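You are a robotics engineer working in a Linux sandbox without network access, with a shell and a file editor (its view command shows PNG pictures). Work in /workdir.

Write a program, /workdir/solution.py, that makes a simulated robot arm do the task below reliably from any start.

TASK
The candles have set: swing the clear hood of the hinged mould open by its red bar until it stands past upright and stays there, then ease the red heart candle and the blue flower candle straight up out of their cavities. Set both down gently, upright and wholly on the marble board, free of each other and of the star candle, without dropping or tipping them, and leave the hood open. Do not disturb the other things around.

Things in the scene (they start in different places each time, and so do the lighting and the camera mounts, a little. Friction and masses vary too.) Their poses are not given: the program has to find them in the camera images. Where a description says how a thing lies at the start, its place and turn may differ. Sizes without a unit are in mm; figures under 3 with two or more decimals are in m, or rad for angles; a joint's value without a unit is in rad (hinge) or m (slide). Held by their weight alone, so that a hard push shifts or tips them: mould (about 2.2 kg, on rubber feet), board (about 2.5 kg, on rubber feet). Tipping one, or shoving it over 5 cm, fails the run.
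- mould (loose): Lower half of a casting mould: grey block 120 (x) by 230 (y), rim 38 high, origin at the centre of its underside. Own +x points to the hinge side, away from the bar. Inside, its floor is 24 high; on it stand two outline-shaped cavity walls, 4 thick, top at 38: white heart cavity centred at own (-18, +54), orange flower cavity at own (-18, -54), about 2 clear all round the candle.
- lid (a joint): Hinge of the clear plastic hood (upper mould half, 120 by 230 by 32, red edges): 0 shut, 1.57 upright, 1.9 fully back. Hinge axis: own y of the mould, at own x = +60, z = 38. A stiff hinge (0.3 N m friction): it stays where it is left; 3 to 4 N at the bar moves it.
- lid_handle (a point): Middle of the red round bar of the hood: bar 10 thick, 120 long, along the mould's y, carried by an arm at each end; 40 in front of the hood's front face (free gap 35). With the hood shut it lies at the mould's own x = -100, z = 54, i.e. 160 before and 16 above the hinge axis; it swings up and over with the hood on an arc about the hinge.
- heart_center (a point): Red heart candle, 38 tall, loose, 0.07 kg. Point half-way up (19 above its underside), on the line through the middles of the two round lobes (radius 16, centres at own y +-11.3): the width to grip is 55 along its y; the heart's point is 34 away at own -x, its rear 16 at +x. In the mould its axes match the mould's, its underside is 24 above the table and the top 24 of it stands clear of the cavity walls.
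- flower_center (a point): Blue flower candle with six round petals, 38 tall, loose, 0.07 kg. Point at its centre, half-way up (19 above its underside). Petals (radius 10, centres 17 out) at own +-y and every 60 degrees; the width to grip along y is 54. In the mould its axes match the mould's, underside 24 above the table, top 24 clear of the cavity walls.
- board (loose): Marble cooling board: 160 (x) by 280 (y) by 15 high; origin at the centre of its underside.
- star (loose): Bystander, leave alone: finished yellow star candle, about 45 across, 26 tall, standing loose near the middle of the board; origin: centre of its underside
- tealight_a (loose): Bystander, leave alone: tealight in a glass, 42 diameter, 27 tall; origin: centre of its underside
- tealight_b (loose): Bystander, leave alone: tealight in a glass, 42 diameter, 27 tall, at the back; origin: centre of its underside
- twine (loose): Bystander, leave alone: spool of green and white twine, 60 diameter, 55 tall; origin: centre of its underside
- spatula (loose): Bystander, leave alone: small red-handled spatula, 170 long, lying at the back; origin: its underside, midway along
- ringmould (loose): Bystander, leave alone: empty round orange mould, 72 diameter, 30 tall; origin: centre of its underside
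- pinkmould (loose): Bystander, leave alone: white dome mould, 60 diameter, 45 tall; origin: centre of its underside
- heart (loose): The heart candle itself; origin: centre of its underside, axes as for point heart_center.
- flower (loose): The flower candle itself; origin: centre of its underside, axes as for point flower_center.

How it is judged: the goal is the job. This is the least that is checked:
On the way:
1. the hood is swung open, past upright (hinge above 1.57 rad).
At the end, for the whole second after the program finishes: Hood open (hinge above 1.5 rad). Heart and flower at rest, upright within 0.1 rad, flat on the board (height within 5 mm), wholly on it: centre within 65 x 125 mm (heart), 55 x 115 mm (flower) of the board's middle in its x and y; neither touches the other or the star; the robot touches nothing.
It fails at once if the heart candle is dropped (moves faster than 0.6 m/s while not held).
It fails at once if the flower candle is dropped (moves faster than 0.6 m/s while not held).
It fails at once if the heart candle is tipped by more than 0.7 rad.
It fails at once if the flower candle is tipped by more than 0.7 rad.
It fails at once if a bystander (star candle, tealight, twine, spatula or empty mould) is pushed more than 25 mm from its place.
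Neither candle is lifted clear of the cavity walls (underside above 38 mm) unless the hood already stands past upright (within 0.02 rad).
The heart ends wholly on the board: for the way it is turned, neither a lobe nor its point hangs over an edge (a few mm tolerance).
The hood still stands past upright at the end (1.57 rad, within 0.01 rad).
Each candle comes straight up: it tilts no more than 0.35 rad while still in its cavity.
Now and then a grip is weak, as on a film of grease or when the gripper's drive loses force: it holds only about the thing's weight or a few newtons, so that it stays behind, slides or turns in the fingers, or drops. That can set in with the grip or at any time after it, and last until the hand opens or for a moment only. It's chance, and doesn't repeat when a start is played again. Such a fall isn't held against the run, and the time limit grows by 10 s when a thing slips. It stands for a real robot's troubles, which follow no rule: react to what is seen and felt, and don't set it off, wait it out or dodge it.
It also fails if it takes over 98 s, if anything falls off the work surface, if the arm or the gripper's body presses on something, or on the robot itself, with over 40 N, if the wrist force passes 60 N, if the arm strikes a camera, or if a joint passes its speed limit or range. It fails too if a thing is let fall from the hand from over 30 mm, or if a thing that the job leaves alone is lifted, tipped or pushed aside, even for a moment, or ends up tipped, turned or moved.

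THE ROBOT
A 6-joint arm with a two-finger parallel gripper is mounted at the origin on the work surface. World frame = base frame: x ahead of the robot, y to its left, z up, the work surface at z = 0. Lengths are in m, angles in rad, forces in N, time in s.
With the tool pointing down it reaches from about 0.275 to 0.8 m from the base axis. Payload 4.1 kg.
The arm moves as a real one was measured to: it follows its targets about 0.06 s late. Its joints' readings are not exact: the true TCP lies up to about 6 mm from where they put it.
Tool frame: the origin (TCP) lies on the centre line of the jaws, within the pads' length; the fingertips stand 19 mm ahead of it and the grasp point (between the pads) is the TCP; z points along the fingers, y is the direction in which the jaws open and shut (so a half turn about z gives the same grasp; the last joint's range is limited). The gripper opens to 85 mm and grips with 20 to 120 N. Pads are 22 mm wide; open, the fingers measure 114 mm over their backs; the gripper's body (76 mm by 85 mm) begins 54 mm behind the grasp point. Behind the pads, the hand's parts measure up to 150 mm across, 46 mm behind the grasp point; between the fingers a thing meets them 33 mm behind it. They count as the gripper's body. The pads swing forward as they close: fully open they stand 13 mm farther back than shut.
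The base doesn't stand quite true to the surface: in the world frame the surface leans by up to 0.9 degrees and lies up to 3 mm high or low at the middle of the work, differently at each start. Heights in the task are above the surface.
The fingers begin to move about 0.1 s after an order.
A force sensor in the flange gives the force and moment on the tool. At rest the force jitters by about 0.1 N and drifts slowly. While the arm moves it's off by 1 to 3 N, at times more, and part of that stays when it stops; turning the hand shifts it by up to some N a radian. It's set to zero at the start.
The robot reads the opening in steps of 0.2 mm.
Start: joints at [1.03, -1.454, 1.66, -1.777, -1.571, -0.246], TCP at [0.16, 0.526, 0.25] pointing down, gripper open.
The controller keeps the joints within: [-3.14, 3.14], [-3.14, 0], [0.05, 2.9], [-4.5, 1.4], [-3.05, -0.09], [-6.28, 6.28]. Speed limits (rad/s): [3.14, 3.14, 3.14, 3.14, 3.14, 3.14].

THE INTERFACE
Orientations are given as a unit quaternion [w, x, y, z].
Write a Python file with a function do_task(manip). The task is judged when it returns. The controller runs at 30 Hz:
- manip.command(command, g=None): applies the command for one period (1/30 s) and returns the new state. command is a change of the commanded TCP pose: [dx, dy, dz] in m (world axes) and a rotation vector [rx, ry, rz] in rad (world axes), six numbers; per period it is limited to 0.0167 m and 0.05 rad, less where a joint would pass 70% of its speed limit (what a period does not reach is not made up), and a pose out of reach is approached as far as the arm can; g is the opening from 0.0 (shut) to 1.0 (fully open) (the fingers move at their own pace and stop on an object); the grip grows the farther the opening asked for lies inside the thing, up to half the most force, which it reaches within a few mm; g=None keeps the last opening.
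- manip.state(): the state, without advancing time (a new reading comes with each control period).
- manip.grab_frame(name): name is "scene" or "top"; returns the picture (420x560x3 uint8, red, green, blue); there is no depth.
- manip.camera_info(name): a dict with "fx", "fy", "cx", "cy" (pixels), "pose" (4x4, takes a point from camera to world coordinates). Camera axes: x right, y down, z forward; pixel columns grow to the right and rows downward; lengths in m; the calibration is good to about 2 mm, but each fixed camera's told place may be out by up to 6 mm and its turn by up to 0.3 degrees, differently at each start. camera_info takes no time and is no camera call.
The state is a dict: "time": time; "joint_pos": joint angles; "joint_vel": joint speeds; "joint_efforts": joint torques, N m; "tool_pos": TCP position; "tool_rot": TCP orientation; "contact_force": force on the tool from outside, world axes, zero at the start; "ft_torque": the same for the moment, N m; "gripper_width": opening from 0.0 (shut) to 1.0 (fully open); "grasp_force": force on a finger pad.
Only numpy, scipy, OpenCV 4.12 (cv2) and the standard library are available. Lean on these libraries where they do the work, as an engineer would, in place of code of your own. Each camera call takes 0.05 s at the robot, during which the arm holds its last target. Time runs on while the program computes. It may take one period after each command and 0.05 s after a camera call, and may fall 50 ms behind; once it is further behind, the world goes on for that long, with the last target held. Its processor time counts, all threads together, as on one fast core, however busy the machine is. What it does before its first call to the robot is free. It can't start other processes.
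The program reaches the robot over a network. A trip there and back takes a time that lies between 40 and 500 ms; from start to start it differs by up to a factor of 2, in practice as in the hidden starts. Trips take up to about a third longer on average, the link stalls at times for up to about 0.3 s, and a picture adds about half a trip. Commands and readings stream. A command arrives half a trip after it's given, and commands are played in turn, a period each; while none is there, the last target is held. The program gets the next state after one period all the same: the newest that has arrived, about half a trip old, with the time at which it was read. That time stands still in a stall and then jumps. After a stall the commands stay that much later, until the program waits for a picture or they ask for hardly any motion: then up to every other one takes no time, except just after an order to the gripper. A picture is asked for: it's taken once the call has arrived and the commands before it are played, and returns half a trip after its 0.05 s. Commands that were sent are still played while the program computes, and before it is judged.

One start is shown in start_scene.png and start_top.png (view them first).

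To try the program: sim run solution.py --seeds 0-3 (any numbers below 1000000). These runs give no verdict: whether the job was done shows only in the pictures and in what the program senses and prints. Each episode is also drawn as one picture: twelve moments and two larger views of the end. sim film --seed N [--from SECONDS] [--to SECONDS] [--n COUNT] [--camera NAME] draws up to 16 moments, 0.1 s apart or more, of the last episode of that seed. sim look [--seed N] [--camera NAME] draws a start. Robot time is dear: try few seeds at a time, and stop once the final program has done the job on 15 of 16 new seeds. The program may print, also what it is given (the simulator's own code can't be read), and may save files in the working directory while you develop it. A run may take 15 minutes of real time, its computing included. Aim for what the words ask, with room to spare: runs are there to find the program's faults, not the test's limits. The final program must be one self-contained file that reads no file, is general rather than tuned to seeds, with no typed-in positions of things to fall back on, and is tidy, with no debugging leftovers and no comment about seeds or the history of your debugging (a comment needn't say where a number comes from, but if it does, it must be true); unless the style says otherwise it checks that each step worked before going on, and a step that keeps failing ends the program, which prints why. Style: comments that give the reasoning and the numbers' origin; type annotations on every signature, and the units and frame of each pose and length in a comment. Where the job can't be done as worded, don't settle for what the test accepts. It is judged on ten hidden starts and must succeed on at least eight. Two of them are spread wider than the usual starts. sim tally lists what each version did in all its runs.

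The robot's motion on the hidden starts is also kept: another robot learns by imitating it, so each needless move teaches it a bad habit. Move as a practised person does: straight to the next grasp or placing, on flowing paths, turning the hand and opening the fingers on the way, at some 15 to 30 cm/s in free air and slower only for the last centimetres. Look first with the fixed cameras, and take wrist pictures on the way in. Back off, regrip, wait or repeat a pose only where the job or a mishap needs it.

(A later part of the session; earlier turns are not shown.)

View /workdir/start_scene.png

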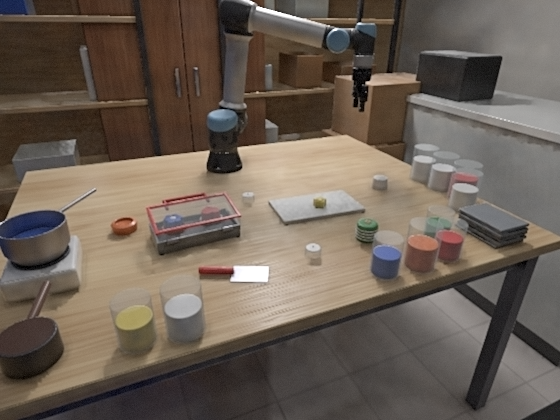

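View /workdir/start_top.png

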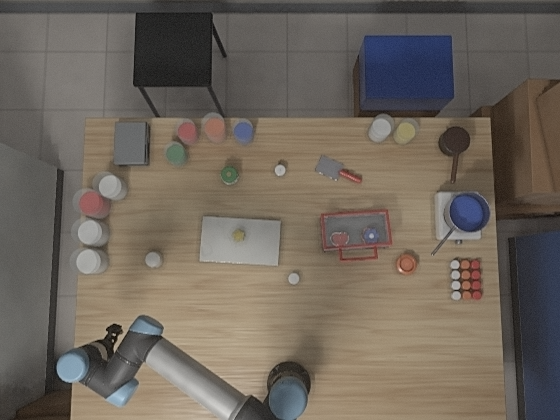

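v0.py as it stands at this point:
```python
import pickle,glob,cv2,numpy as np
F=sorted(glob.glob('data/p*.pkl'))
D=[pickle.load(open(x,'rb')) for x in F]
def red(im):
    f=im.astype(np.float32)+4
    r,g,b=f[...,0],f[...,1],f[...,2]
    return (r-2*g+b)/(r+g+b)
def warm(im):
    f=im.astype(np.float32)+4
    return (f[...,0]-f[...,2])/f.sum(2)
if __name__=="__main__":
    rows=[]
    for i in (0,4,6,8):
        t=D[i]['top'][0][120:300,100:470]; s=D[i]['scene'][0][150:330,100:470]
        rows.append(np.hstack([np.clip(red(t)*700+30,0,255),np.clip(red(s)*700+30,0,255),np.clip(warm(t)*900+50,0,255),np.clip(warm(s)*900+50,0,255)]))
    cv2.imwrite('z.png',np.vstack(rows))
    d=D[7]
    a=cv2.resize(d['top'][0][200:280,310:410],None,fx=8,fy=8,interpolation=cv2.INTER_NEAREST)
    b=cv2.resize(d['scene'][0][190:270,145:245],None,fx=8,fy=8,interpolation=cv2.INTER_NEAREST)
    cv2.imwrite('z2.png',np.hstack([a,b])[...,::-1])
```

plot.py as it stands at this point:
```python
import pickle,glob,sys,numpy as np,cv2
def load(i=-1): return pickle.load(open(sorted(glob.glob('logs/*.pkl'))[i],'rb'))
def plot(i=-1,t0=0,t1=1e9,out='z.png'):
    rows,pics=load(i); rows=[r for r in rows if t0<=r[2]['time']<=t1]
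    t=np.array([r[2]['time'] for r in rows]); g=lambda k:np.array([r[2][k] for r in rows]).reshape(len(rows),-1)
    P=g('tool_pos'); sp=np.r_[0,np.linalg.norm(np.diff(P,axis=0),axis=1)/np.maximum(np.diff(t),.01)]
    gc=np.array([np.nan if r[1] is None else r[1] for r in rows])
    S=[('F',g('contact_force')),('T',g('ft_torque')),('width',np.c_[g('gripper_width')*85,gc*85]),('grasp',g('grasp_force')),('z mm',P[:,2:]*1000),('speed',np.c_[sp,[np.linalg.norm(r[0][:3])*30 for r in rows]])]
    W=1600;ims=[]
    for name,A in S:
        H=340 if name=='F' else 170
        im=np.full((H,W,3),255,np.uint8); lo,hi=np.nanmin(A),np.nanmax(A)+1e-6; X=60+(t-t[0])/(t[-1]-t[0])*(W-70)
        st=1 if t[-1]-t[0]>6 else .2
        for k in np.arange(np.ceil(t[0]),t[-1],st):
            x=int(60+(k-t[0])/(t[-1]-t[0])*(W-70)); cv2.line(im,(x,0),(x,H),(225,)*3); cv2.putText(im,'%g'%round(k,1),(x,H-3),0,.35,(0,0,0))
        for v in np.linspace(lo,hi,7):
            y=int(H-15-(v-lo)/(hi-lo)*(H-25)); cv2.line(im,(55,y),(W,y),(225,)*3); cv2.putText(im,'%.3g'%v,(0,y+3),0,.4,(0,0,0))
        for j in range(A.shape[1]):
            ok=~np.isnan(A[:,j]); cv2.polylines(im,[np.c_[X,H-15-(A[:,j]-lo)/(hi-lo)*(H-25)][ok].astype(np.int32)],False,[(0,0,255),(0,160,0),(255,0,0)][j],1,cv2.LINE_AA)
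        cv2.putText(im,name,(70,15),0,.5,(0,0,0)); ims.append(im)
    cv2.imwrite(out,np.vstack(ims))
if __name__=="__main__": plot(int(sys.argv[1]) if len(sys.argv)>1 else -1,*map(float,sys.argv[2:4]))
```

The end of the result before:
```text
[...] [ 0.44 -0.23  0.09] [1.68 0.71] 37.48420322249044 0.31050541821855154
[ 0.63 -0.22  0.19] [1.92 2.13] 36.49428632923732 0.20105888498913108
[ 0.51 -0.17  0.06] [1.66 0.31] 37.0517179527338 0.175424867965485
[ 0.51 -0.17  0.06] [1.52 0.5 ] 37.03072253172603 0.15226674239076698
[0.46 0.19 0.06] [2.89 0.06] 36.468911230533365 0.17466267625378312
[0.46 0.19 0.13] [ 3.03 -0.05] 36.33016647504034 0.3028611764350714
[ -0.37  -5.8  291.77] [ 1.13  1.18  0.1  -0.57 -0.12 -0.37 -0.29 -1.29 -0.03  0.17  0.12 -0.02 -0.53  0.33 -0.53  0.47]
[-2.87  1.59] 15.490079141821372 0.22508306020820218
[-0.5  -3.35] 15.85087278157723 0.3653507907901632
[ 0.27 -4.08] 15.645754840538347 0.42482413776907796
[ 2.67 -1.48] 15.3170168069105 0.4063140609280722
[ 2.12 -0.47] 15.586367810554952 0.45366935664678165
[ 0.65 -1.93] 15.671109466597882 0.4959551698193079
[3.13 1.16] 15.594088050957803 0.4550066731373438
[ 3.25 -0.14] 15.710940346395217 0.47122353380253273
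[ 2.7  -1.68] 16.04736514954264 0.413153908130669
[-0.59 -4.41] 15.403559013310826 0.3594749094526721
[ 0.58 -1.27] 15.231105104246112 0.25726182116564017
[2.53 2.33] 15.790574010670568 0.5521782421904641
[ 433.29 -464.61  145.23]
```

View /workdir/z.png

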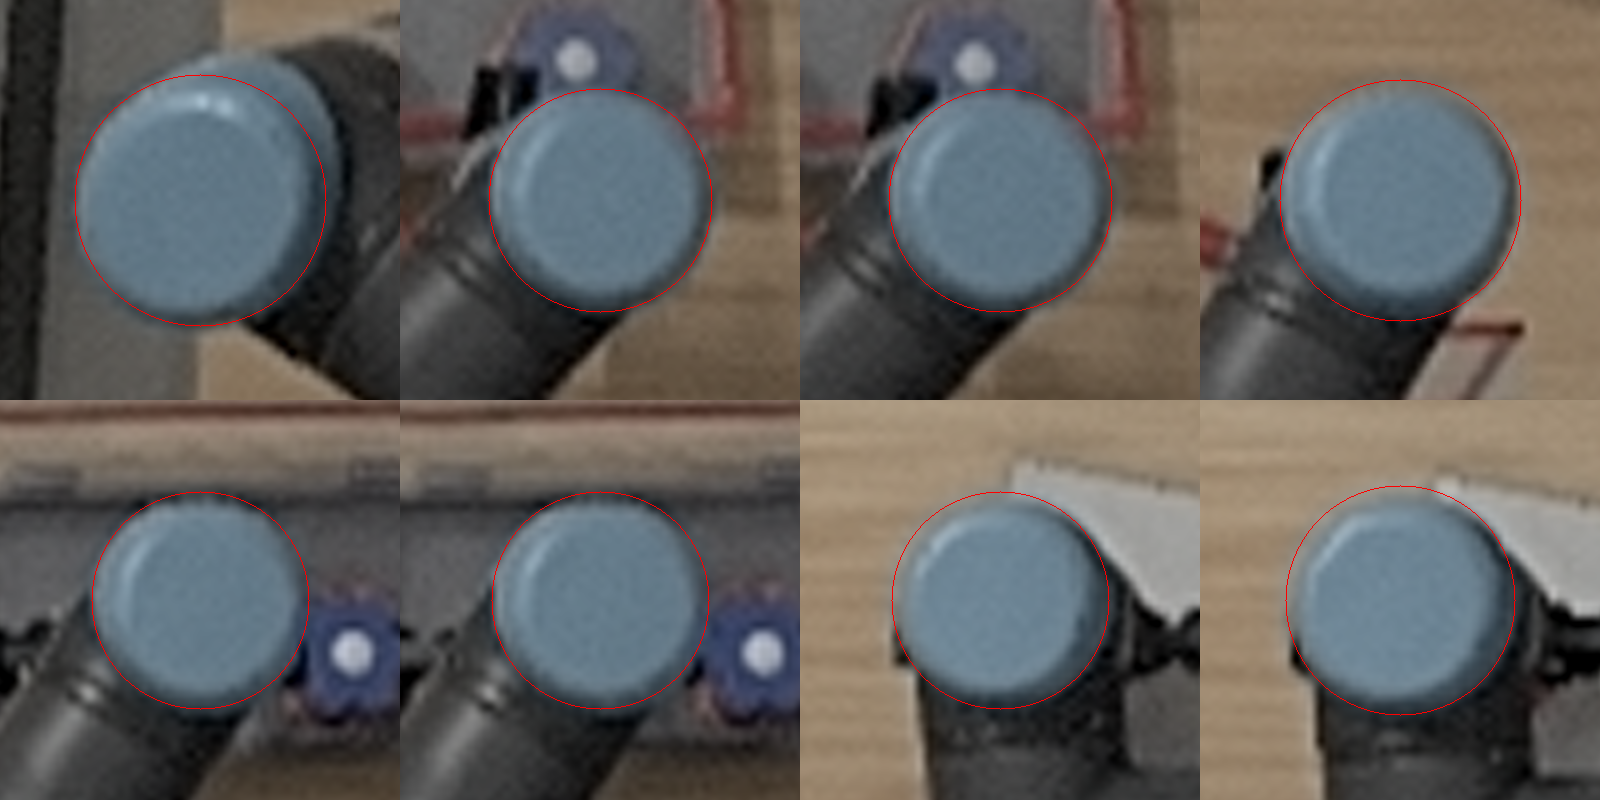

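```bash
cd /workdir; cat > solution.py <<'E'
"""Swing the hood of the candle mould open and move both candles to the marble board.

Units are m, rad, N and s, except in names that end in _px (pixels). Frames:
  world  the robot's base frame, as the cameras see it
  arm    the same frame as the joint readings give it; Layout.hand_shift leads from world to arm
  mould, board, candle  the things' own frames, as the task describes them
A pose is a 4x4 matrix that takes points from a thing's own frame to the world. The hand always
points down; its yaw is the direction, about world z, of the line along which the jaws move.
"""
from __future__ import annotations

from dataclasses import dataclass, replace
from typing import Any, Callable

import cv2
import numpy as np
from scipy.ndimage import map_coordinates
from scipy.optimize import least_squares
from scipy.spatial.transform import Rotation

Array = np.ndarray
UP = np.array([0.0, 0.0, 1.0])
PERIOD = 1 / 30

# Mould and hood (m, mould frame, hood shut). From the task, except for the centre lines of the
# hood's red edges, which were fitted to pictures.
HINGE = np.array([0.060, 0.0, 0.038])
BAR = np.array([-0.100, 0.0, 0.054])
EDGE_X, EDGE_Y, EDGE_Z = 0.058, 0.112, 0.070
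MOULD_HALF = np.array([0.060, 0.115])
MOULD_FLOOR = 0.024
BAR_THICKNESS = 0.010
HOOD_GOAL = 1.75  # rad: half-way between upright (1.57) and the stop (1.9)
HOOD_OPEN = 1.64  # rad: upright plus twice the error of the angle read from pictures

# Board, star and candles (m, own frames), from the task.
BOARD_HALF = np.array([0.080, 0.140])
BOARD_TOP = 0.015
STAR_RADIUS = 0.024
CANDLE_HEIGHT = 0.038

# Hand (m). The round blue cap on the wrist lies on the tool axis; its size and its height above
# the TCP were fitted to pictures.
FULL_OPENING = 0.085
CAP_HEIGHT, CAP_RADIUS = 0.292, 0.037
BAR_OPENING = 0.030  # puts a 14.5 mm finger in the middle of the 35 mm gap behind the bar
CANDLE_OPENING = 0.072  # 8.5 mm to spare on each side of a candle
# The grip was measured to grow by about 16 N per mm asked for inside a thing. Some 24 N holds
# bar and candles easily, yet lets them slide in the pads before the wrist is overloaded.
SQUEEZE = 0.0015
# TCP above a candle's underside. The fingertips, about 15 mm lower at this opening, then cover
# 17 of the candle's 24 free mm and stay 7 mm above the cavity wall.
GRIP_HEIGHT = 0.036
CARRY_HEIGHT = 0.070  # candle's underside above the table: the tallest thing passed is 62 mm
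TRAVEL_HEIGHT = 0.130  # TCP of the empty hand above the table
INNER_REACH = 0.330  # paths keep this far from the base axis; the arm's limit is 0.275

CRUISE = 0.27  # m/s
ACCELERATION = 0.8  # m/s^2
TURN_RATE = 1.35  # rad/s: 90% of what a command may ask for
BUMP_FORCE = 15.0  # N: a collision, far above the 1 to 3 N that the sensor is off in motion
FELT_FORCE = 2.5  # N: the least force that counts as contact in slow motion
HELD_FORCE = 4.0  # N on a pad: below this the grip is gone
GIVE = 3e-5  # m/N: measured give of fingers and mould, which the joint readings do not show
ATTEMPTS = 4  # per step


class Failure(Exception):
    """The job cannot go on; the message says why."""


@dataclass(frozen=True, eq=False)
class Candle:
    name: str
    cavity: Array  # m, mould frame: where its origin stands
    width: float  # m, across the grip (own y)
    discs: Array  # m, own frame: rows of x, y, radius that together cover its outline


HEART = Candle("heart", np.array([-0.018, 0.054, MOULD_FLOOR]), 0.0546,
               np.array([[0, 0.0113, 0.016], [0, -0.0113, 0.016], [-0.014, 0, 0.014],
                         [-0.029, 0, 0.004]]))
FLOWER = Candle("flower", np.array([-0.018, -0.054, MOULD_FLOOR]), 0.054,
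                np.array([[0, 0, 0.017]] + [[0.017 * np.sin(a), 0.017 * np.cos(a), 0.010]
                                            for a in np.arange(6) * np.pi / 3]))


# ---------------------------------------------------------------------------------- geometry

def rotation(vector: Array) -> Array:
    """Rotation matrix of a rotation vector (rad)."""
    return cv2.Rodrigues(np.asarray(vector, float))[0]


def make_pose(x: float, y: float, yaw: float, z: float = 0.0) -> Array:
    """Level pose at x, y, z (m), turned by yaw (rad)."""
    pose = np.eye(4)
    pose[:3, :3] = rotation(yaw * UP)
    pose[:3, 3] = x, y, z
    return pose


def transform(pose: Array, points: Array) -> Array:
    """Points (..., 3; m) taken from the pose's own frame to its parent frame."""
    return np.asarray(points) @ pose[:3, :3].T + pose[:3, 3]


def to_own(pose: Array, points: Array) -> Array:
    """Points (..., 3; m) taken from the parent frame to the pose's own frame."""
    return (np.asarray(points) - pose[:3, 3]) @ pose[:3, :3]


def yaw_of(pose: Array) -> float:
    """Turn of a pose about z (rad)."""
    return float(np.arctan2(pose[1, 0], pose[0, 0]))


def nearest_turn(yaw: float, reference: float) -> float:
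    """The hand yaw nearest the reference that gives the same grasp as yaw (rad)."""
    return reference + (yaw - reference + np.pi / 2) % np.pi - np.pi / 2


def swing(points: Array, angle: float) -> Array:
    """Points of the shut hood (m, mould frame) with the hinge at the given angle (rad)."""
    return (points - HINGE) @ rotation([0, angle, 0]).T + HINGE


def rectangle(half_x: float, half_y: float, z: float) -> Array:
    """The four sides (4, 2, 3; m) of a level rectangle about the origin."""
    corners = np.array([[-1, -1, 1], [1, -1, 1], [1, 1, 1], [-1, 1, 1]]) * [half_x, half_y, z]
    return np.stack([corners, np.roll(corners, -1, axis=0)], axis=1)


def along(lines: Array, shares: Array) -> Array:
    """Points (line, share, axis) at the given shares of the length of each line."""
    return lines[:, :1] + shares[None, :, None] * (lines[:, 1:] - lines[:, :1])


def distance_to_lines(points: Array, lines: Array) -> Array:
    """Distances (..., line) from points (..., axis) to line segments (line, 2, axis)."""
    offset, span = points[..., None, :] - lines[:, 0], lines[:, 1] - lines[:, 0]
    share = np.clip((offset * span).sum(-1) / ((span**2).sum(-1) + 1e-12), 0, 1)
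    return np.linalg.norm(offset - share[..., None] * span, axis=-1)


# All that is red on the shut hood (m, mould frame): its four top edges, the bar and its two arms.
HOOD_LINES = np.concatenate([
    rectangle(EDGE_X, EDGE_Y, EDGE_Z),
    BAR + np.array([[[0, -0.06, 0], [0, 0.06, 0]], [[0, -0.06, 0], [0.04, -0.06, 0]],
                    [[0, 0.06, 0], [0.04, 0.06, 0]]])])


# ------------------------------------------------------------------------------------ vision

@dataclass(frozen=True)
class Camera:
    name: str
    focal_px: Array
    centre_px: Array
    pose: Array  # camera to world

    @staticmethod
    def told(manip: Any, name: str) -> Camera:
        """The camera as the robot's calibration gives it."""
        info = manip.camera_info(name)
        return Camera(name, np.array([info["fx"], info["fy"]]),
                      np.array([info["cx"], info["cy"]]), np.array(info["pose"]))

    def corrected(self, error: Array) -> Camera:
        """The camera moved by error[:3] (m) and turned by error[3:] (rad), in world axes."""
        pose = self.pose.copy()
        pose[:3, 3] += error[:3]
        pose[:3, :3] = rotation(error[3:]) @ pose[:3, :3]
        return replace(self, pose=pose)

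    def project(self, points: Array) -> Array:
        """Pixels (..., 2) of world points (..., 3; m)."""
        own = to_own(self.pose, points)
        return own[..., :2] / own[..., 2:] * self.focal_px + self.centre_px

    def point_at_height(self, pixel: Array, z: float) -> Array:
        """The world point (m) at height z that a pixel shows."""
        ray = self.pose[:3, :3] @ np.append((pixel - self.centre_px) / self.focal_px, 1.0)
        return self.pose[:3, 3] + ray * (z - self.pose[2, 3]) / ray[2]


# Weights of red, green and blue that bring a colour out. Each sums to zero, so grey gives zero.
RED = (1, -2, 1)  # also zero on the wood, whose green lies half-way between its red and blue
WARM = (1, 0, -1)  # high on the wood, low on the marble
YELLOW = (0, 1, -1)
CYAN = (-1, 1, 0)


def colour(image: Array, weights: tuple[int, int, int]) -> Array:
    """Strength of a colour in grey levels. Being linear, it keeps blurred edges in place."""
    return image.astype(np.float32) @ np.float32(weights)


def tint(image: Array, weights: tuple[int, int, int]) -> Array:
    """Strength of a colour as a share of the brightness, which light and shade hardly change."""
    return colour(image, weights) / (colour(image, (1, 1, 1)) + 12)


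def sample(channel: Array, pixels: Array) -> Array:
    """Values of an image channel at pixels (..., 2), interpolated."""
    return map_coordinates(channel, [pixels[..., 1], pixels[..., 0]], order=1, mode="nearest")


def peaks_across(channel: Array, pixels: Array, normals: Array, reach_px: float,
                 edge: bool) -> tuple[Array, Array]:
    """Pixels and strengths of the ridge or edge found along each normal, within reach_px."""
    steps = np.arange(-reach_px, reach_px + 0.1, 0.25)
    profile = sample(channel, pixels[:, None] + normals[:, None] * steps[:, None])
    if edge:
        profile = np.abs(np.gradient(profile, 0.25, axis=1))
    strength = profile.max(axis=1)
    weight = np.clip(profile - 0.5 * strength[:, None], 0, None) + 1e-9
    return pixels + normals * (weight @ steps / weight.sum(axis=1))[:, None], strength


@dataclass
class Sighting:
    """Points on a thing's lines (m, own frame) and where one camera saw those lines."""
    points: Array
    pixels: Array
    normals: Array

    def misfit_px(self, camera: Camera, pose: Array) -> Array:
        """How far the points lie from the lines seen, with the thing at the given pose."""
        return ((camera.project(transform(pose, self.points)) - self.pixels) * self.normals).sum(1)


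def line_samples(camera: Camera, pose: Array, lines: Array) -> tuple[Array, Array, Array, Array]:
    """Own points (m), pixels, image normals and line numbers, every 12 mm or so along lines."""
    counts = np.ceil(np.linalg.norm(lines[:, 1] - lines[:, 0], axis=1) / 0.012).astype(int)
    points = np.concatenate([np.linspace(*line, n + 2)[1:-1] for line, n in zip(lines, counts)])
    number = np.repeat(np.arange(len(lines)), counts)
    span = np.diff(camera.project(transform(pose, lines)), axis=1)[number, 0]
    normals = span[:, ::-1] * [-1, 1] / np.linalg.norm(span, axis=1, keepdims=True)
    return points, camera.project(transform(pose, points)), normals, number


def hood_pose(mould: Array, angle: float) -> Array:
    """Pose that takes points of the shut hood to the world, with the hinge at angle (rad)."""
    turn = np.eye(4)
    turn[:3, :3] = rotation([0, angle, 0])
    turn[:3, 3] = HINGE - turn[:3, :3] @ HINGE
    return mould @ turn


def sight_hood(red: Array, camera: Camera, mould: Array, angle: float) -> Sighting:
    """The hood's red lines near where they are expected, where nothing else red blurs them."""
    pose = hood_pose(mould, angle)
    points, pixels, normals, number = line_samples(camera, pose, HOOD_LINES)
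    apart = distance_to_lines(pixels, camera.project(transform(pose, HOOD_LINES)))
    apart[np.arange(len(number)), number] = np.inf
    keep = apart.min(axis=1) > 5.5  # px: a blurred line is about 5 px wide
    for candle in (HEART, FLOWER):
        middle = transform(mould, candle.cavity + 0.7 * CANDLE_HEIGHT * UP)
        radius_px = 0.033 * camera.focal_px[0] / to_own(camera.pose, middle)[2]
        keep &= np.linalg.norm(pixels - camera.project(middle), axis=1) > radius_px + 3
    found, strength = peaks_across(red, pixels, normals, 4.5, edge=False)
    keep &= strength > max(12, 0.4 * np.percentile(strength, 80))  # else hidden by the arm
    return Sighting(points[keep], found[keep], normals[keep])


def sight_board(warm: Array, camera: Camera, board: Array) -> Sighting:
    """The board's outline near where it is expected."""
    lines = rectangle(*BOARD_HALF, BOARD_TOP)
    middles = lines.mean(axis=1)[:, :2]
    facing = ((to_own(board, camera.pose[:3, 3])[:2] - middles) * middles).sum(axis=1) > 0
    # A side that faces the camera is marble too, so the outline runs along its foot. Seen from
    # a low camera that foot is lost in shadow.
    lines[facing, :, 2] = 0.003
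    if camera.name == "scene":
        lines = lines[~facing]
    points, pixels, normals, _ = line_samples(camera, board, lines)
    found, _ = peaks_across(warm, pixels, normals, 4.5, edge=True)
    return Sighting(points[::2], found[::2], normals[::2])


def weighted(misfit_px: Array) -> Array:
    """Misfits in standard deviations, with outliers tamed.

    One sample scatters by 0.15 to 0.4 px; 0.6 px allows for neighbours erring alike.
    """
    return 0.5 * np.arcsinh(misfit_px / 0.5) / 0.6


CELL = 0.004  # m: grid of the plan view, about one pixel of the top camera


def find_shape(channel: Array, camera: Camera, centre: Array, half_size: Array, yaws: Array,
               draw: Callable[[Array, Callable[[Array], Array]], Any],
               radius: float) -> tuple[Array, float]:
    """Best match (x, y, yaw; world) of a shape in a plan view, and its correlation.

    The view is level and reaches half_size (m) around centre (m, world). draw(canvas, to_cells)
    paints the shape, which lies within radius (m) of its origin.
    """
    xs, ys = (np.arange(c - h, c + h, CELL) for c, h in zip(centre, half_size))
    grid = np.stack(np.meshgrid(xs, ys, centre[2:], indexing="ij"), axis=-1)[:, :, 0]
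    plan = sample(channel, camera.project(grid))
    half = int(radius / CELL)
    best, best_score = np.zeros(3), -1.0
    for yaw in yaws:
        canvas = np.zeros((2 * half + 1, 2 * half + 1), np.uint8)
        turn = rotation(yaw * UP)[[1, 0]] / CELL
        draw(canvas, lambda points: np.rint((points @ turn.T + half) * 16).astype(np.int32))
        template = cv2.GaussianBlur(canvas.astype(np.float32), (0, 0), 1.2)
        _, score, _, (column, row) = cv2.minMaxLoc(
            cv2.matchTemplate(plan, template, cv2.TM_CCOEFF_NORMED))
        if score > best_score:
            best, best_score = np.array([xs[row + half], ys[column + half], yaw]), score
    return best, best_score


@dataclass
class Layout:
    """What is known of the scene."""
    cameras: list[Camera]  # top and scene, corrected so that they agree
    table: Array  # pose of the leaning work surface
    mould: Array  # pose
    hood_angle: float  # rad
    board: Array  # pose
    star: Array  # m, board frame
    hand_shift: Array  # m: add it to a world point to get the arm reading that puts the TCP there

    def above_table(self, point: Array, height: float) -> Array:
        """The point (m) over or under the given one that lies at a height above the table."""
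        return point + (height - to_own(self.table, point)[2]) * UP

    def bar(self, angle: float) -> Array:
        """Middle of the bar (m, arm frame) with the hinge at angle (rad)."""
        return transform(self.mould, swing(BAR, angle)) + self.hand_shift


def survey(cameras: list[Camera], images: list[Array]) -> Layout:
    """Find mould, hood angle, board and star, and the errors of cameras and table with them."""
    # The plan view spans the arm's reach ahead of it, with room for the things' own size.
    middle, half_size = np.array([0.55, 0.0, 0.0]), np.array([0.42, 0.66])
    yaws = np.arange(-1.5, 1.6, 0.08)
    mould, mould_score = find_shape(
        np.clip(tint(images[0], RED), -0.05, 0.15), cameras[0], middle + EDGE_Z * UP, half_size,
        yaws, lambda canvas, cells: cv2.polylines(
            canvas, list(cells(swing(HOOD_LINES, 0.1))), False, 255, 2, cv2.LINE_AA, 4), 0.145)
    board, board_score = find_shape(
        -np.clip(tint(images[0], WARM), 0.03, 0.15), cameras[0], middle + BOARD_TOP * UP,
        half_size, yaws, lambda canvas, cells: cv2.fillPoly(
            canvas, [cells(rectangle(*BOARD_HALF, 0)[:, 0])], 255, cv2.LINE_AA, 4), 0.178)
    if min(mould_score, board_score) < 0.5:  # true matches score 0.7 to 0.95
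        raise Failure(f"mould or board not found (match {mould_score:.2f}, {board_score:.2f})")

    # Unknowns: mould and board (x, y, yaw each), hinge angle, the table's height and lean, and
    # each camera's shift and turn. The spreads are about half the bounds that the task gives.
    spread = np.concatenate([[0.0017, 0.006, 0.006], 2 * ([0.003] * 3 + [0.0025] * 3)])

    def unpack(x: Array) -> Layout:
        table = np.eye(4)
        table[:3, :3] = rotation([x[8], x[9], 0])
        table[:3, 3] = middle - table[:3, :3] @ middle + x[7] * UP
        return Layout([cameras[0].corrected(x[10:16]), cameras[1].corrected(x[16:22])], table,
                      table @ make_pose(*x[:3]), x[6], table @ make_pose(*x[3:6]),
                      np.zeros(3), np.zeros(3))

    def residuals(x: Array, sightings: list[tuple[Sighting, Sighting]]) -> Array:
        guess = unpack(x)
        poses = hood_pose(guess.mould, guess.hood_angle), guess.board
        misfits = [sighting.misfit_px(camera, pose)
                   for camera, pair in zip(guess.cameras, sightings)
                   for sighting, pose in zip(pair, poses)]
        return np.concatenate([weighted(np.concatenate(misfits)), x[7:] / spread])

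    channels = [(colour(image, RED), tint(image, WARM)) for image in images]
    x = np.concatenate([mould, board, [0.1], np.zeros(15)])
    for views in (1, 2, 2, 2):  # the top view alone first: it brings the scene view within reach
        layout = unpack(x)
        sightings = [(sight_hood(red, camera, layout.mould, layout.hood_angle),
                      sight_board(warm, camera, layout.board))
                     for camera, (red, warm) in zip(layout.cameras[:views], channels)]
        x = least_squares(residuals, x, x_scale=0.01, max_nfev=5, args=(sightings,)).x
    layout = unpack(x)
    layout.star = find_star(images[0], layout)
    return layout


def find_star(top_image: Array, layout: Layout) -> Array:
    """Middle of the star (m, board frame): the centre of what is yellow on the board."""
    xs, ys = (np.arange(-h, h, 0.002) for h in BOARD_HALF - 0.015)
    grid = np.stack(np.meshgrid(xs, ys, [BOARD_TOP + 0.02]), axis=-1).reshape(-1, 3)
    yellow = sample(tint(top_image, YELLOW),
                    layout.cameras[0].project(transform(layout.board, grid)))
    yellow -= np.median(yellow)
    if yellow.max() < 0.05:
        raise Failure("the star is not to be seen on the board")
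    return grid[yellow > 0.5 * yellow.max()].mean(axis=0)


def update_hood(layout: Layout, images: list[Array]) -> None:
    """Read the hinge angle anew, and the mould's place in case it has been nudged."""
    reds = [colour(image, RED) for image in images]
    points = along(HOOD_LINES[:5], np.linspace(0, 1, 20))

    def redness(angle: float) -> float:
        world = transform(hood_pose(layout.mould, angle), points)
        return sum(np.clip(sample(red, camera.project(world)), 0, 50).mean()
                   for red, camera in zip(reds, layout.cameras))

    def residuals(x: Array, sightings: list[Sighting]) -> Array:
        pose = hood_pose(layout.mould @ make_pose(*x[:3]), x[3])
        misfits = [s.misfit_px(camera, pose) for s, camera in zip(sightings, layout.cameras)]
        return np.concatenate([weighted(np.concatenate(misfits)), x[:3] / [0.002, 0.002, 0.02]])

    x = np.array([0, 0, 0, max(np.arange(0, 1.92, 0.02), key=redness)])
    for _ in range(3):
        sightings = [sight_hood(red, camera, layout.mould @ make_pose(*x[:3]), x[3])
                     for red, camera in zip(reds, layout.cameras)]
        if sum(len(s.points) for s in sightings) < 15:
            raise Failure("the hood is no longer to be seen")
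        x = least_squares(residuals, x, x_scale=0.01, max_nfev=5, args=(sightings,)).x
    layout.mould, layout.hood_angle = layout.mould @ make_pose(*x[:3]), x[3]


def measure_hand_shift(top_image: Array, camera: Camera, tcp: Array) -> Array:
    """Arm reading less the place seen (m, level), from the wrist cap with the TCP read at tcp.

    Camera and joint errors add up to 10 mm and more, too much for the gap behind the bar. Seeing
    hand and mould with the same camera cancels both.
    """
    cap = tcp + CAP_HEIGHT * UP
    radius_px = CAP_RADIUS * camera.focal_px[0] / to_own(camera.pose, cap)[2]
    angles = np.linspace(0, 2 * np.pi, 48, endpoint=False)
    normals = np.column_stack([np.cos(angles), np.sin(angles)])
    cyan, centre = colour(top_image, CYAN), camera.project(cap)
    for reach_px in (8, 4, 3):
        rim, _ = peaks_across(cyan, centre + radius_px * normals, normals, reach_px, edge=True)
        fit = least_squares(lambda c: np.linalg.norm(rim - c[:2], axis=1) - c[2],
                            [*centre, radius_px], loss="soft_l1", f_scale=0.4)
        centre = fit.x[:2]
    if abs(fit.x[2] - radius_px) > 1.5 or np.median(np.abs(fit.fun)) > 1.0:
        raise Failure("the wrist cap is not where the joints put it")
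    return cap - camera.point_at_height(centre, cap[2])


# ------------------------------------------------------------------------------------ motion

@dataclass
class Waypoint:
    position: Array  # m, arm frame
    yaw: float  # rad
    speed: float = CRUISE  # m/s, on the leg that leads here
    blend: float = 0.0  # m: the corner here is rounded from this far before it
    opening: float | None = None  # m, ordered as the leg that leads here begins


def timed_path(start: Array, waypoints: list[Waypoint], end_speed: float) -> tuple[Array, Array]:
    """Rows of x, y, z, yaw, one for each period, along a rounded path; and each row's leg."""
    scale = np.array([1, 1, 1, 0.1])  # a radian of turn counts as 0.1 m of path
    corners = np.array([start] + [[*w.position, w.yaw] for w in waypoints]) * scale
    spans = np.diff(corners, axis=0)
    lengths = np.linalg.norm(spans, axis=1) + 1e-9
    pieces, legs, entry = [], [], corners[0]
    share = np.linspace(0, 1, 60, endpoint=False)[:, None]
    for leg, waypoint in enumerate(waypoints):
        corner, after = corners[leg + 1], min(leg + 1, len(waypoints) - 1)
        blend = 0 if after == leg else min(waypoint.blend, np.linalg.norm(corner - entry),
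                                           0.7 * lengths[after])
        begin = corner - blend * spans[leg] / lengths[leg]
        end = corner + blend * spans[after] / lengths[after]
        pieces += [entry + share * (begin - entry),
                   (1 - share)**2 * begin + 2 * share * (1 - share) * corner + share**2 * end]
        legs += [leg] * 90 + [after] * 30
        entry = end
    points, legs = np.vstack(pieces + [entry]), np.array(legs + [legs[-1]])
    moved = np.append(True, np.linalg.norm(np.diff(points, axis=0), axis=1) > 1e-8)
    points, legs = points[moved], legs[moved]
    if len(points) < 3:
        return corners[-1:] / scale, legs[-1:]

    # The speed at each point is the highest that the leg, the turn rate and the bend allow and
    # that can be reached from, and braked to, the speed at every other point.
    s = np.append(0, np.cumsum(np.linalg.norm(np.diff(points, axis=0), axis=1)))
    tangent = np.gradient(points, s, axis=0)
    bend = np.linalg.norm(np.gradient(tangent, s, axis=0), axis=1)
    limit = np.minimum.reduce([
        np.array([w.speed for w in waypoints])[legs]
        / (np.linalg.norm(tangent[:, :3], axis=1) + 1e-9),
        TURN_RATE * scale[3] / (np.abs(tangent[:, 3]) + 1e-9),
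        np.sqrt(1.5 * ACCELERATION / (bend + 1e-9))])
    limit[0], limit[-1] = 0, end_speed
    speed = np.sqrt((limit**2 + 2 * ACCELERATION * np.abs(s - s[:, None])).min(axis=1))
    times = np.append(0, np.cumsum(2 * np.diff(s) / (speed[1:] + speed[:-1])))
    ticks = np.linspace(0, times[-1], int(times[-1] / PERIOD) + 2)[1:]
    path = np.column_stack([np.interp(ticks, times, column) for column in points.T])
    return path / scale, legs[np.searchsorted(times, ticks)]


class Arm:
    """Streams commands and keeps the commanded position (m, arm frame), yaw and opening (m)."""

    def __init__(self, manip: Any) -> None:
        self.manip = manip
        self.state = manip.state()
        self.position = self.measured
        jaws = Rotation.from_quat(self.state["tool_rot"], scalar_first=True).apply([0, 1, 0])
        self.yaw = float(np.arctan2(jaws[1], jaws[0]))
        self.opening = FULL_OPENING
        self.forces = [self.state["contact_force"]]
        self.force_zero = np.zeros(3)
        self.stale = 0  # periods since the last new reading

    @property
    def measured(self) -> Array:
        """Latest TCP reading (m, arm frame); it trails the command by about 0.2 s."""
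        return np.array(self.state["tool_pos"])

    @property
    def force(self) -> Array:
        """Force on the tool (N, world axes) since zero_force."""
        return self.state["contact_force"] - self.force_zero

    @property
    def holding(self) -> bool:
        """Whether the pads press on something."""
        return self.state["grasp_force"] > HELD_FORCE

    def zero_force(self) -> None:
        """Take the recent readings as zero: the sensor's offset changes with every move."""
        self.force_zero = np.median(self.forces[-5:], axis=0)

    def step(self, position: Array, yaw: float | None = None) -> None:
        """Command a position (m, arm frame) and yaw (rad) for one period."""
        yaw = self.yaw if yaw is None else yaw
        before = self.state["time"]
        self.state = self.manip.command([*(position - self.position), 0, 0, yaw - self.yaw],
                                        self.opening / FULL_OPENING)
        self.position, self.yaw = np.array(position), yaw
        self.forces.append(self.state["contact_force"])
        self.stale = self.stale + 1 if self.state["time"] == before else 0

    def follow(self, waypoints: list[Waypoint], end_speed: float = 0.0,
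               stop: Callable[[], bool] = lambda: False) -> bool:
        """Move through the waypoints; False if stop or a collision cut the move short."""
        path, legs = timed_path(np.append(self.position, self.yaw), waypoints, end_speed)
        for index, (row, leg) in enumerate(zip(path, legs)):
            self.opening = waypoints[leg].opening or self.opening
            self.step(row[:3], row[3])
            if np.linalg.norm(self.force) > BUMP_FORCE:
                self.back_to(self.measured)
                return False
            if stop():
                self.brake(path[index:])
                return False
        return True

    def brake(self, rest: Array) -> None:
        """Come to a halt in 0.2 s along the rest of a timed path."""
        for index in np.cumsum(np.linspace(1, 0, 7)[1:-1]):
            row = np.array([np.interp(index, np.arange(len(rest)), c) for c in rest.T])
            self.step(row[:3], row[3])

    def back_to(self, position: Array) -> None:
        """Take back what was commanded beyond a position (m, arm frame) that the arm has reached."""
        steps = int(np.linalg.norm(position - self.position) / (CRUISE * PERIOD)) + 2
        for point in np.linspace(self.position, position, steps)[1:]:
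            self.step(point)

    def relief(self, direction: Array, error: float) -> Array:
        """Move (m) that eases the force along a unit direction.

        error is how far (m) the arm reads beyond its command in that direction. Aiming at the
        place where the force was felt, rather than integrating the force, stays stable whatever
        the link's delay.
        """
        push = self.force @ direction
        move = error + GIVE * push
        return 0.6 * move * direction * (abs(push) > FELT_FORCE and move * push > 0)

    def yield_once(self, directions: list[Array]) -> None:
        """Stay for one period, giving way to forces along the unit directions."""
        lag = self.measured - self.position
        self.step(self.position + sum(self.relief(d, lag @ d) for d in directions))

    def grip(self, width: float) -> bool:
        """Close on a thing of the given width (m), centring on it; True if it is held.

        The pads swing forward as they close, so the hand gives way upward too.
        """
        directions = [np.array([np.cos(self.yaw), np.sin(self.yaw), 0]), UP]
        goal = width - SQUEEZE
        self.zero_force()
        while self.opening > goal:
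            # 90 mm/s, and 30 mm/s over the last 6 mm, where a pad may meet the thing early.
            self.opening = max(goal, self.opening - (0.003 if self.opening > width + 0.006
                                                     else 0.001))
            self.yield_once(directions)
        shut_for = 0
        for _ in range(45):
            self.yield_once(directions)
            if self.state["grasp_force"] > 3 * HELD_FORCE:
                return True
            shut_for += self.state["gripper_width"] * FULL_OPENING < width and not self.stale
            if shut_for > 8:
                break
        return self.holding

    def release(self, opening: float) -> None:
        """Order an opening (m) and give way until the pads have let go."""
        self.opening = opening
        for _ in range(45):
            self.yield_once([UP])
            if self.state["grasp_force"] < 1.0 and not self.stale:
                break

    def lower_to_contact(self, expected_z: float) -> float | None:
        """Lower a held thing until it stands; the TCP height there (m, arm frame), or None.

        Contact stiffens at about 15 N/mm and is felt 0.2 s late, so the last millimetres before
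        expected_z are taken at 8 mm/s, and none while the link stalls.
        """
        self.zero_force()
        while self.position[2] > expected_z - 0.015 and self.holding:
            speed = np.interp(self.position[2] - expected_z, [0.003, 0.015], [0.008, 0.040])
            self.step(self.position - speed * PERIOD * UP * (self.stale < 2))
            if self.force[2] > FELT_FORCE:
                return self.measured[2]
        return None

    def look(self, cameras: list[Camera]) -> list[Array]:
        """Pictures, taken once all commands so far have been played."""
        images = [self.manip.grab_frame(camera.name) for camera in cameras]
        self.state = self.manip.state()
        return images


# ---------------------------------------------------------------------------------- planning

def detours(layout: Layout, start: Array, goal: Array) -> list[Array]:
    """Points (m, arm frame) to pass so that a move keeps off the open hood and the robot's base."""
    line = np.linspace(start, goal, 50)
    if layout.hood_angle > 1.0:
        # The hand reaches 38 mm along the mould's x and 75 mm along its y; 15 mm are to spare.
        own = to_own(layout.mould, line - layout.hand_shift)
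        outer = own[np.argmax(np.abs(own[:, 1]))]
        corner_x = HINGE[0] - 0.053
        corner_y = min(MOULD_HALF[1] + 0.090, abs(outer[1]) - 0.005)
        if np.any((own[:, 0] > corner_x) & (np.abs(own[:, 1]) < corner_y)):
            corner = [corner_x - 0.015, np.copysign(corner_y, outer[1]), own[25, 2]]
            return [transform(layout.mould, corner) + layout.hand_shift]
    radii = np.linalg.norm(line[:, :2], axis=1)
    nearest = np.argmin(radii)
    if radii[nearest] < min(INNER_REACH, radii[0] - 0.01, radii[-1] - 0.01):
        widen = (INNER_REACH + 0.02) / radii[nearest]
        return [line[nearest] * [widen, widen, 1]]
    return []


def crossing(layout: Layout, start: Waypoint, goal: Waypoint) -> list[Waypoint]:
    """Waypoints from start to goal, both included, turning the hand evenly on the way."""
    route = [start]
    for point in detours(layout, start.position, goal.position):
        before, after = (np.linalg.norm(point - w.position) for w in (start, goal))
        yaw = start.yaw + (goal.yaw - start.yaw) * before / (before + after)
        route.append(replace(goal, position=point, yaw=yaw, blend=0.06))
    return route + [goal]


def choose_spot(layout: Layout, candle: Candle, yaw: float, side: float,
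                placed: dict[Candle, Array]) -> Array:
    """Pose for a candle on the board's +y (side 1) or -y half; it arrives at yaw (rad, world).

    Of the spots that leave 18 mm to spare all round, or as much as can be had, it takes the one
    that needs the least turn and keeps the hand most over the board, where the air is free.
    """
    xs, ys = np.arange(-0.048, 0.049, 0.004), side * np.arange(0.05, 0.112, 0.003)
    spots = np.stack(np.meshgrid(xs, ys), axis=-1).reshape(-1, 1, 2)
    # Circles (x, y, radius; m) round the opened fingertips, and round the knuckles above them.
    fingers = np.array([[0, 0.042, 0.013], [0, -0.042, 0.013]])
    knuckles = np.array([[0, 0.048, 0.022], [0, -0.048, 0.022], [0, 0, 0.042]])
    others = np.array([[*layout.star[:2], STAR_RADIUS]]
                      + [[*to_own(layout.board, pose[:3, 3])[:2], 0.034]
                         for pose in placed.values()])
    hood_sides = to_own(layout.board, transform(
        layout.mould, rectangle(0.030, MOULD_HALF[1], 0) + HINGE + [0.030, 0, 0]))[..., :2]
    best, best_cost = np.eye(4), np.inf
    for turn in np.arange(-5, 6) * np.pi / 10:
        own_yaw = yaw + turn - yaw_of(layout.board)
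        spin = rotation(own_yaw * UP)[:2, :2].T
        low = np.vstack([candle.discs, fingers])
        wax, low_at, hand = (spots + discs[:, :2] @ spin for discs in (candle.discs, low, knuckles))
        to_edge = (BOARD_HALF - np.abs(wax) - candle.discs[:, 2:]).min(axis=(1, 2))
        to_others = (np.linalg.norm(low_at[:, :, None] - others[:, :2], axis=-1)
                     - low[:, 2:] - others[:, 2]).min(axis=(1, 2))
        to_hood = (distance_to_lines(hand, hood_sides) - knuckles[:, 2:]).min(axis=(1, 2))
        spare = np.minimum.reduce([to_edge, to_others, to_hood])
        overhang = (np.abs(hand) + knuckles[:, 2:] - BOARD_HALF).max(axis=(1, 2))
        cost = -np.minimum(spare, 0.018) + 0.006 * abs(turn) + 0.1 * overhang
        index = np.argmin(cost)
        if cost[index] < best_cost:
            best, best_cost = make_pose(*spots[index, 0], own_yaw, BOARD_TOP), cost[index]
    return layout.board @ best


# --------------------------------------------------------------------------------------- job

def swing_hood(arm: Arm, layout: Layout) -> bool:
    """Carry the gripped bar along its arc to HOOD_GOAL; False if it got away.

    The hand stays upright and the round bar rolls between the pads. That, and any error in the
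    starting angle, moves the true arc by some mm, so the hand gives way across the arc.
    """
    start, across = layout.hood_angle, layout.mould[:3, 1]
    radius = np.linalg.norm(BAR - HINGE)
    hinge = transform(layout.mould, HINGE) + layout.hand_shift
    shift = arm.position - layout.bar(start)
    periods = int((0.6 + abs(HOOD_GOAL - start) * radius / 0.15) / PERIOD)
    for share in np.linspace(0, 1, periods + 1)[1:]:
        spoke = arm.measured - shift - hinge
        aside = spoke @ across
        spoke = spoke - aside * across
        length = np.linalg.norm(spoke)
        shift = shift + arm.relief(spoke / length, length - radius) + arm.relief(across, aside)
        angle = start + (HOOD_GOAL - start) * share**2 * (3 - 2 * share)
        arm.step(layout.bar(angle) + shift)
        if not arm.holding or np.linalg.norm(arm.force) > 40:
            return False
    return True


def open_hood(arm: Arm, layout: Layout) -> None:
    """Grip the bar and swing the hood past upright, again from where it stays if the bar slips."""
    for attempt in range(ATTEMPTS):
        yaw = nearest_turn(yaw_of(layout.mould), arm.yaw)
        bar = layout.bar(layout.hood_angle)
        if attempt == 0:
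            # Stop with the fingertips 20 mm above the hood's top edge to sight the wrist cap.
            hover = bar + 0.055 * UP
            route = crossing(layout, Waypoint(arm.position, arm.yaw),
                             Waypoint(hover + 0.035 * UP, yaw, blend=0.06, opening=BAR_OPENING))
            if not arm.follow(route[1:] + [Waypoint(hover, yaw)]):
                raise Failure("the hand met something on its way to the bar")
            layout.hand_shift = measure_hand_shift(arm.look(layout.cameras[:1])[0],
                                                   layout.cameras[0], arm.position)
            bar = layout.bar(layout.hood_angle)
            route = []
        else:
            clear_z = max(arm.position[2], bar[2] + 0.055)
            route = [Waypoint(np.append(arm.position[:2], clear_z), arm.yaw, blend=0.015)]
        arm.zero_force()
        reached = arm.follow(route + [Waypoint(bar + 0.040 * UP, yaw, blend=0.01),
                                      Waypoint(bar - 0.002 * UP, yaw, speed=0.08)])
        swung = reached and arm.grip(BAR_THICKNESS) and swing_hood(arm, layout)
        arm.opening = BAR_OPENING
        arm.step(arm.position)
        update_hood(layout, arm.look(layout.cameras))
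        if layout.hood_angle > HOOD_OPEN:
            return
        print(f"hood at {layout.hood_angle:.2f} rad" + ("" if swung else ", bar lost"))
    raise Failure("the hood could not be opened")


def reach_candle(arm: Arm, layout: Layout, pose: Array) -> bool:
    """Bring the opened fingers round the candle at pose, from the bar or from over the board."""
    grasp = transform(pose, GRIP_HEIGHT * UP) + layout.hand_shift
    yaw = nearest_turn(yaw_of(pose) + np.pi / 2, arm.yaw)
    above = layout.above_table(grasp, TRAVEL_HEIGHT)
    bar = layout.bar(layout.hood_angle)
    if np.linalg.norm(arm.position - bar) < 0.04:
        # The fingertips (19 mm) must rise past the bar (5 mm) before the hand comes forward.
        top = np.append(arm.position[:2], bar[2] + 0.050)
        route = [Waypoint(top, arm.yaw, blend=0.02),
                 Waypoint(np.append(grasp[:2], top[2] - 0.01), arm.yaw + 0.7 * (yaw - arm.yaw),
                          blend=0.07, opening=CANDLE_OPENING),
                 Waypoint(grasp + 0.035 * UP, yaw, blend=0.01)]
    else:
        top = np.append(arm.position[:2], max(arm.position[2], above[2]))
        route = crossing(layout, Waypoint(top, arm.yaw, blend=0.04),
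                         Waypoint(above, yaw, blend=0.04, opening=CANDLE_OPENING))
    return arm.follow(route + [Waypoint(grasp + 0.015 * UP, yaw), Waypoint(grasp, yaw, speed=0.07)])


def carry_candle(arm: Arm, layout: Layout, pose: Array, spot: Array) -> bool:
    """Lift the gripped candle straight up from pose and stand it on spot; False on a mishap."""
    # Whatever the hand gave way while gripping was an error in hand_shift or in the candle's
    # height, and holds for the spot as well.
    hold = arm.position - pose[:3, 3]
    goal = spot[:3, 3] + hold
    yaw = nearest_turn(arm.yaw + yaw_of(spot) - yaw_of(pose), arm.yaw)
    height = CARRY_HEIGHT + hold[2]
    # 20 mm of lift frees the candle from its 14 mm wall; only then does the path bend.
    route = [Waypoint(arm.position + 0.016 * UP, arm.yaw, speed=0.06)]
    route += crossing(layout, Waypoint(layout.above_table(arm.position, height), arm.yaw, blend=0.026),
                      Waypoint(layout.above_table(goal, height), yaw, blend=0.03))
    route.append(Waypoint(goal + 0.016 * UP, yaw, speed=0.12))
    if not arm.follow(route, end_speed=0.04, stop=lambda: not arm.holding):
        return False
    contact_z = arm.lower_to_contact(goal[2])
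    print("DBG contact", contact_z and round((contact_z - goal[2]) * 1000, 1))
    return contact_z is not None and abs(contact_z - goal[2]) < 0.005


def move_candles(arm: Arm, layout: Layout) -> None:
    """Move both candles so that neither is carried over the other."""
    poses = {c: layout.mould @ make_pose(*c.cavity[:2], 0, c.cavity[2]) for c in (HEART, FLOWER)}
    order = sorted(poses, key=lambda c: np.linalg.norm(poses[c][:3, 3] - layout.board[:3, 3]))
    far_side = -np.sign(to_own(layout.board, layout.mould[:3, 3])[1])
    placed: dict[Candle, Array] = {}
    for candle, side in zip(order, (far_side, -far_side)):
        pose = poses[candle]
        spot = choose_spot(layout, candle, yaw_of(pose), side, placed)
        reached = reach_candle(arm, layout, pose)
        p0 = arm.position
        held = reached and arm.grip(candle.width)
        print("DBG", candle.name, reached, held, ((arm.position - p0) @ pose[:3, :3] * 1000).round(1), (to_own(layout.board, spot[:3, 3])[:2] * 1000).round(), round(yaw_of(spot) - yaw_of(pose), 2))
        done = held and carry_candle(arm, layout, pose, spot)
        if not done:
            print("DBG MISHAP", arm.state["time"])
            for _ in range(15):
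                arm.step(arm.position)
            arm.look(layout.cameras)
        arm.release(CANDLE_OPENING)
        if not done:
            arm.follow([Waypoint(np.append(arm.position[:2], 0.26), arm.yaw), Waypoint(np.append((rotation(-0.35 * UP) @ arm.position)[:2], 0.26), arm.yaw)])
            arm.look(layout.cameras)
            raise Failure("mishap")
        placed[candle] = spot
    arm.follow([Waypoint(layout.above_table(arm.position, TRAVEL_HEIGHT), arm.yaw)])
    arm.look(layout.cameras)


def do_task(manip: Any) -> None:
    """Open the hood and stand both candles on the board; prints why if it has to give up."""
    arm = Arm(manip)
    cameras = [Camera.told(manip, name) for name in ("top", "scene")]
    try:
        layout = survey(cameras, arm.look(cameras))
        m0 = layout.mould
        print("DBG", m0[:3, 3].round(3), round(yaw_of(m0), 2), "th", round(layout.hood_angle, 3), layout.board[:3, 3].round(3), layout.star.round(3))
        open_hood(arm, layout)
        print("DBG shift", (layout.hand_shift * 1000).round(1), "th", round(layout.hood_angle, 3), "moved", (to_own(m0, layout.mould[:3, 3]) * 1000).round(1), round(yaw_of(layout.mould) - yaw_of(m0), 3), "tcp-bar", ((arm.position - layout.bar(layout.hood_angle)) @ m0[:3, :3] * 1000).round(1))
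        move_candles(arm, layout)
    except Failure as failure:
        print(f"stopped: {failure}")
E
cat > t1.py <<'E'
from solution import *
from v0 import D
import time
np.set_printoptions(precision=3,suppress=True,linewidth=200)
class M:
    def __init__(s,d): s.d=d
    def camera_info(s,n): return s.d[n+'_info']
for d in D:
    cams=[Camera.told(M(d),n) for n in('top','scene')]; ims=[d['top'][0],d['scene'][0]]
    t=time.time(); L=survey(cams,ims); t=time.time()-t
    th=L.hood_angle; m=L.mould; t2=time.time(); update_hood(L,ims); t2=time.time()-t2; t3=time.time()
    sp=[choose_spot(L,c,yaw_of(L.mould),s,{}) for c,s in((HEART,1),(FLOWER,-1))]; t3=time.time()-t3
    print(m[:3,3],round(yaw_of(m),3),round(th,3),round(L.hood_angle,3),L.star,[ (to_own(L.board,s[:3,3])[:2],round(yaw_of(s)-yaw_of(m),2)) for s in sp],np.array([t,t2,t3/2]))
E
OMP_NUM_THREADS=1 python3 t1.py
cat > go.sh <<'E'
#!/bin/bash
cat solution.py logger.py > dev.py; for s in "$@"; do sim run dev.py --seeds $s | grep -v "^1 run"; mv $(ls -t logs/l*.pkl | head -1) logs/s${s}_$(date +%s).pkl; done
E
chmod +x go.sh; sed -i "s|sorted(glob.glob('logs/\*.pkl'))\[i\]|sorted(glob.glob('logs/s%d_*.pkl'%i))[-1]|" plot.py; mv logs/l*.pkl logs/s999_0.pkl
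```

```text
[ 0.618 -0.199 -0.002] 0.197 0.08 0.08 [-0.005 -0.005  0.035] [(array([0.032, 0.065]), -0.0), (array([-0.036, -0.083]), -0.0)] [0.313 0.027 0.012]
[0.537 0.253 0.004] -0.202 0.051 0.051 [ 0.003 -0.004  0.035] [(array([-0.028,  0.068]), 0.0), (array([ 0.032, -0.08 ]), 0.0)] [0.296 0.03  0.011]
[0.608 0.157 0.002] -0.149 0.137 0.137 [ 0.01  -0.002  0.035] [(array([0.044, 0.08 ]), -0.0), (array([-0.036, -0.071]), -0.0)] [0.301 0.029 0.011]
[ 0.53  -0.223 -0.   ] 0.048 0.242 0.242 [0.008 0.001 0.035] [(array([0.04, 0.08]), 0.0), (array([-0.032, -0.065]), 0.0)] [0.315 0.028 0.012]
[0.572 0.27  0.   ] -0.17 0.247 0.247 [ 0.026 -0.003  0.035] [(array([-0.028,  0.05 ]), 0.0), (array([-0.028, -0.056]), 0.0)] [0.296 0.03  0.016]
[ 0.62  -0.222 -0.003] 0.048 0.069 0.069 [0.    0.001 0.035] [(array([0.036, 0.071]), -0.0), (array([-0.032, -0.074]), -0.0)] [0.282 0.031 0.01 ]
[0.654 0.094 0.001] -0.317 0.043 0.043 [-0.017  0.007  0.035] [(array([0.04 , 0.077]), 0.0), (array([ 0.024, -0.056]), 0.0)] [0.28  0.026 0.014]
[ 0.5   -0.217 -0.002] -0.333 0.038 0.038 [0.014 0.001 0.035] [(array([-0.02 ,  0.056]), 0.0), (array([ 0.032, -0.077]), 0.0)] [0.311 0.028 0.011]
[ 0.55   0.267 -0.001] 0.13 0.033 0.033 [0.006 0.004 0.035] [(array([0.044, 0.077]), -0.0), (array([-0.032, -0.068]), -0.0)] [0.312 0.018 0.008]
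[ 0.62  -0.124  0.001] 0.323 0.203 0.203 [ 0.013 -0.005  0.035] [(array([-0.028,  0.08 ]), 0.0), (array([-0.036, -0.062]), 0.0)] [0.171 0.022 0.008]
[0.559 0.238 0.002] -0.056 0.226 0.226 [ 0.016 -0.006  0.035] [(array([-0.028,  0.05 ]), 0.0), (array([-0.036, -0.083]), 0.0)] [0.182 0.019 0.008]
[ 0.465  0.143 -0.001] -0.408 0.051 0.051 [0.002 0.008 0.035] [(array([-0.028,  0.065]), -0.31), (array([ 0.036, -0.068]), 0.0)] [0.183 0.019 0.009]
```

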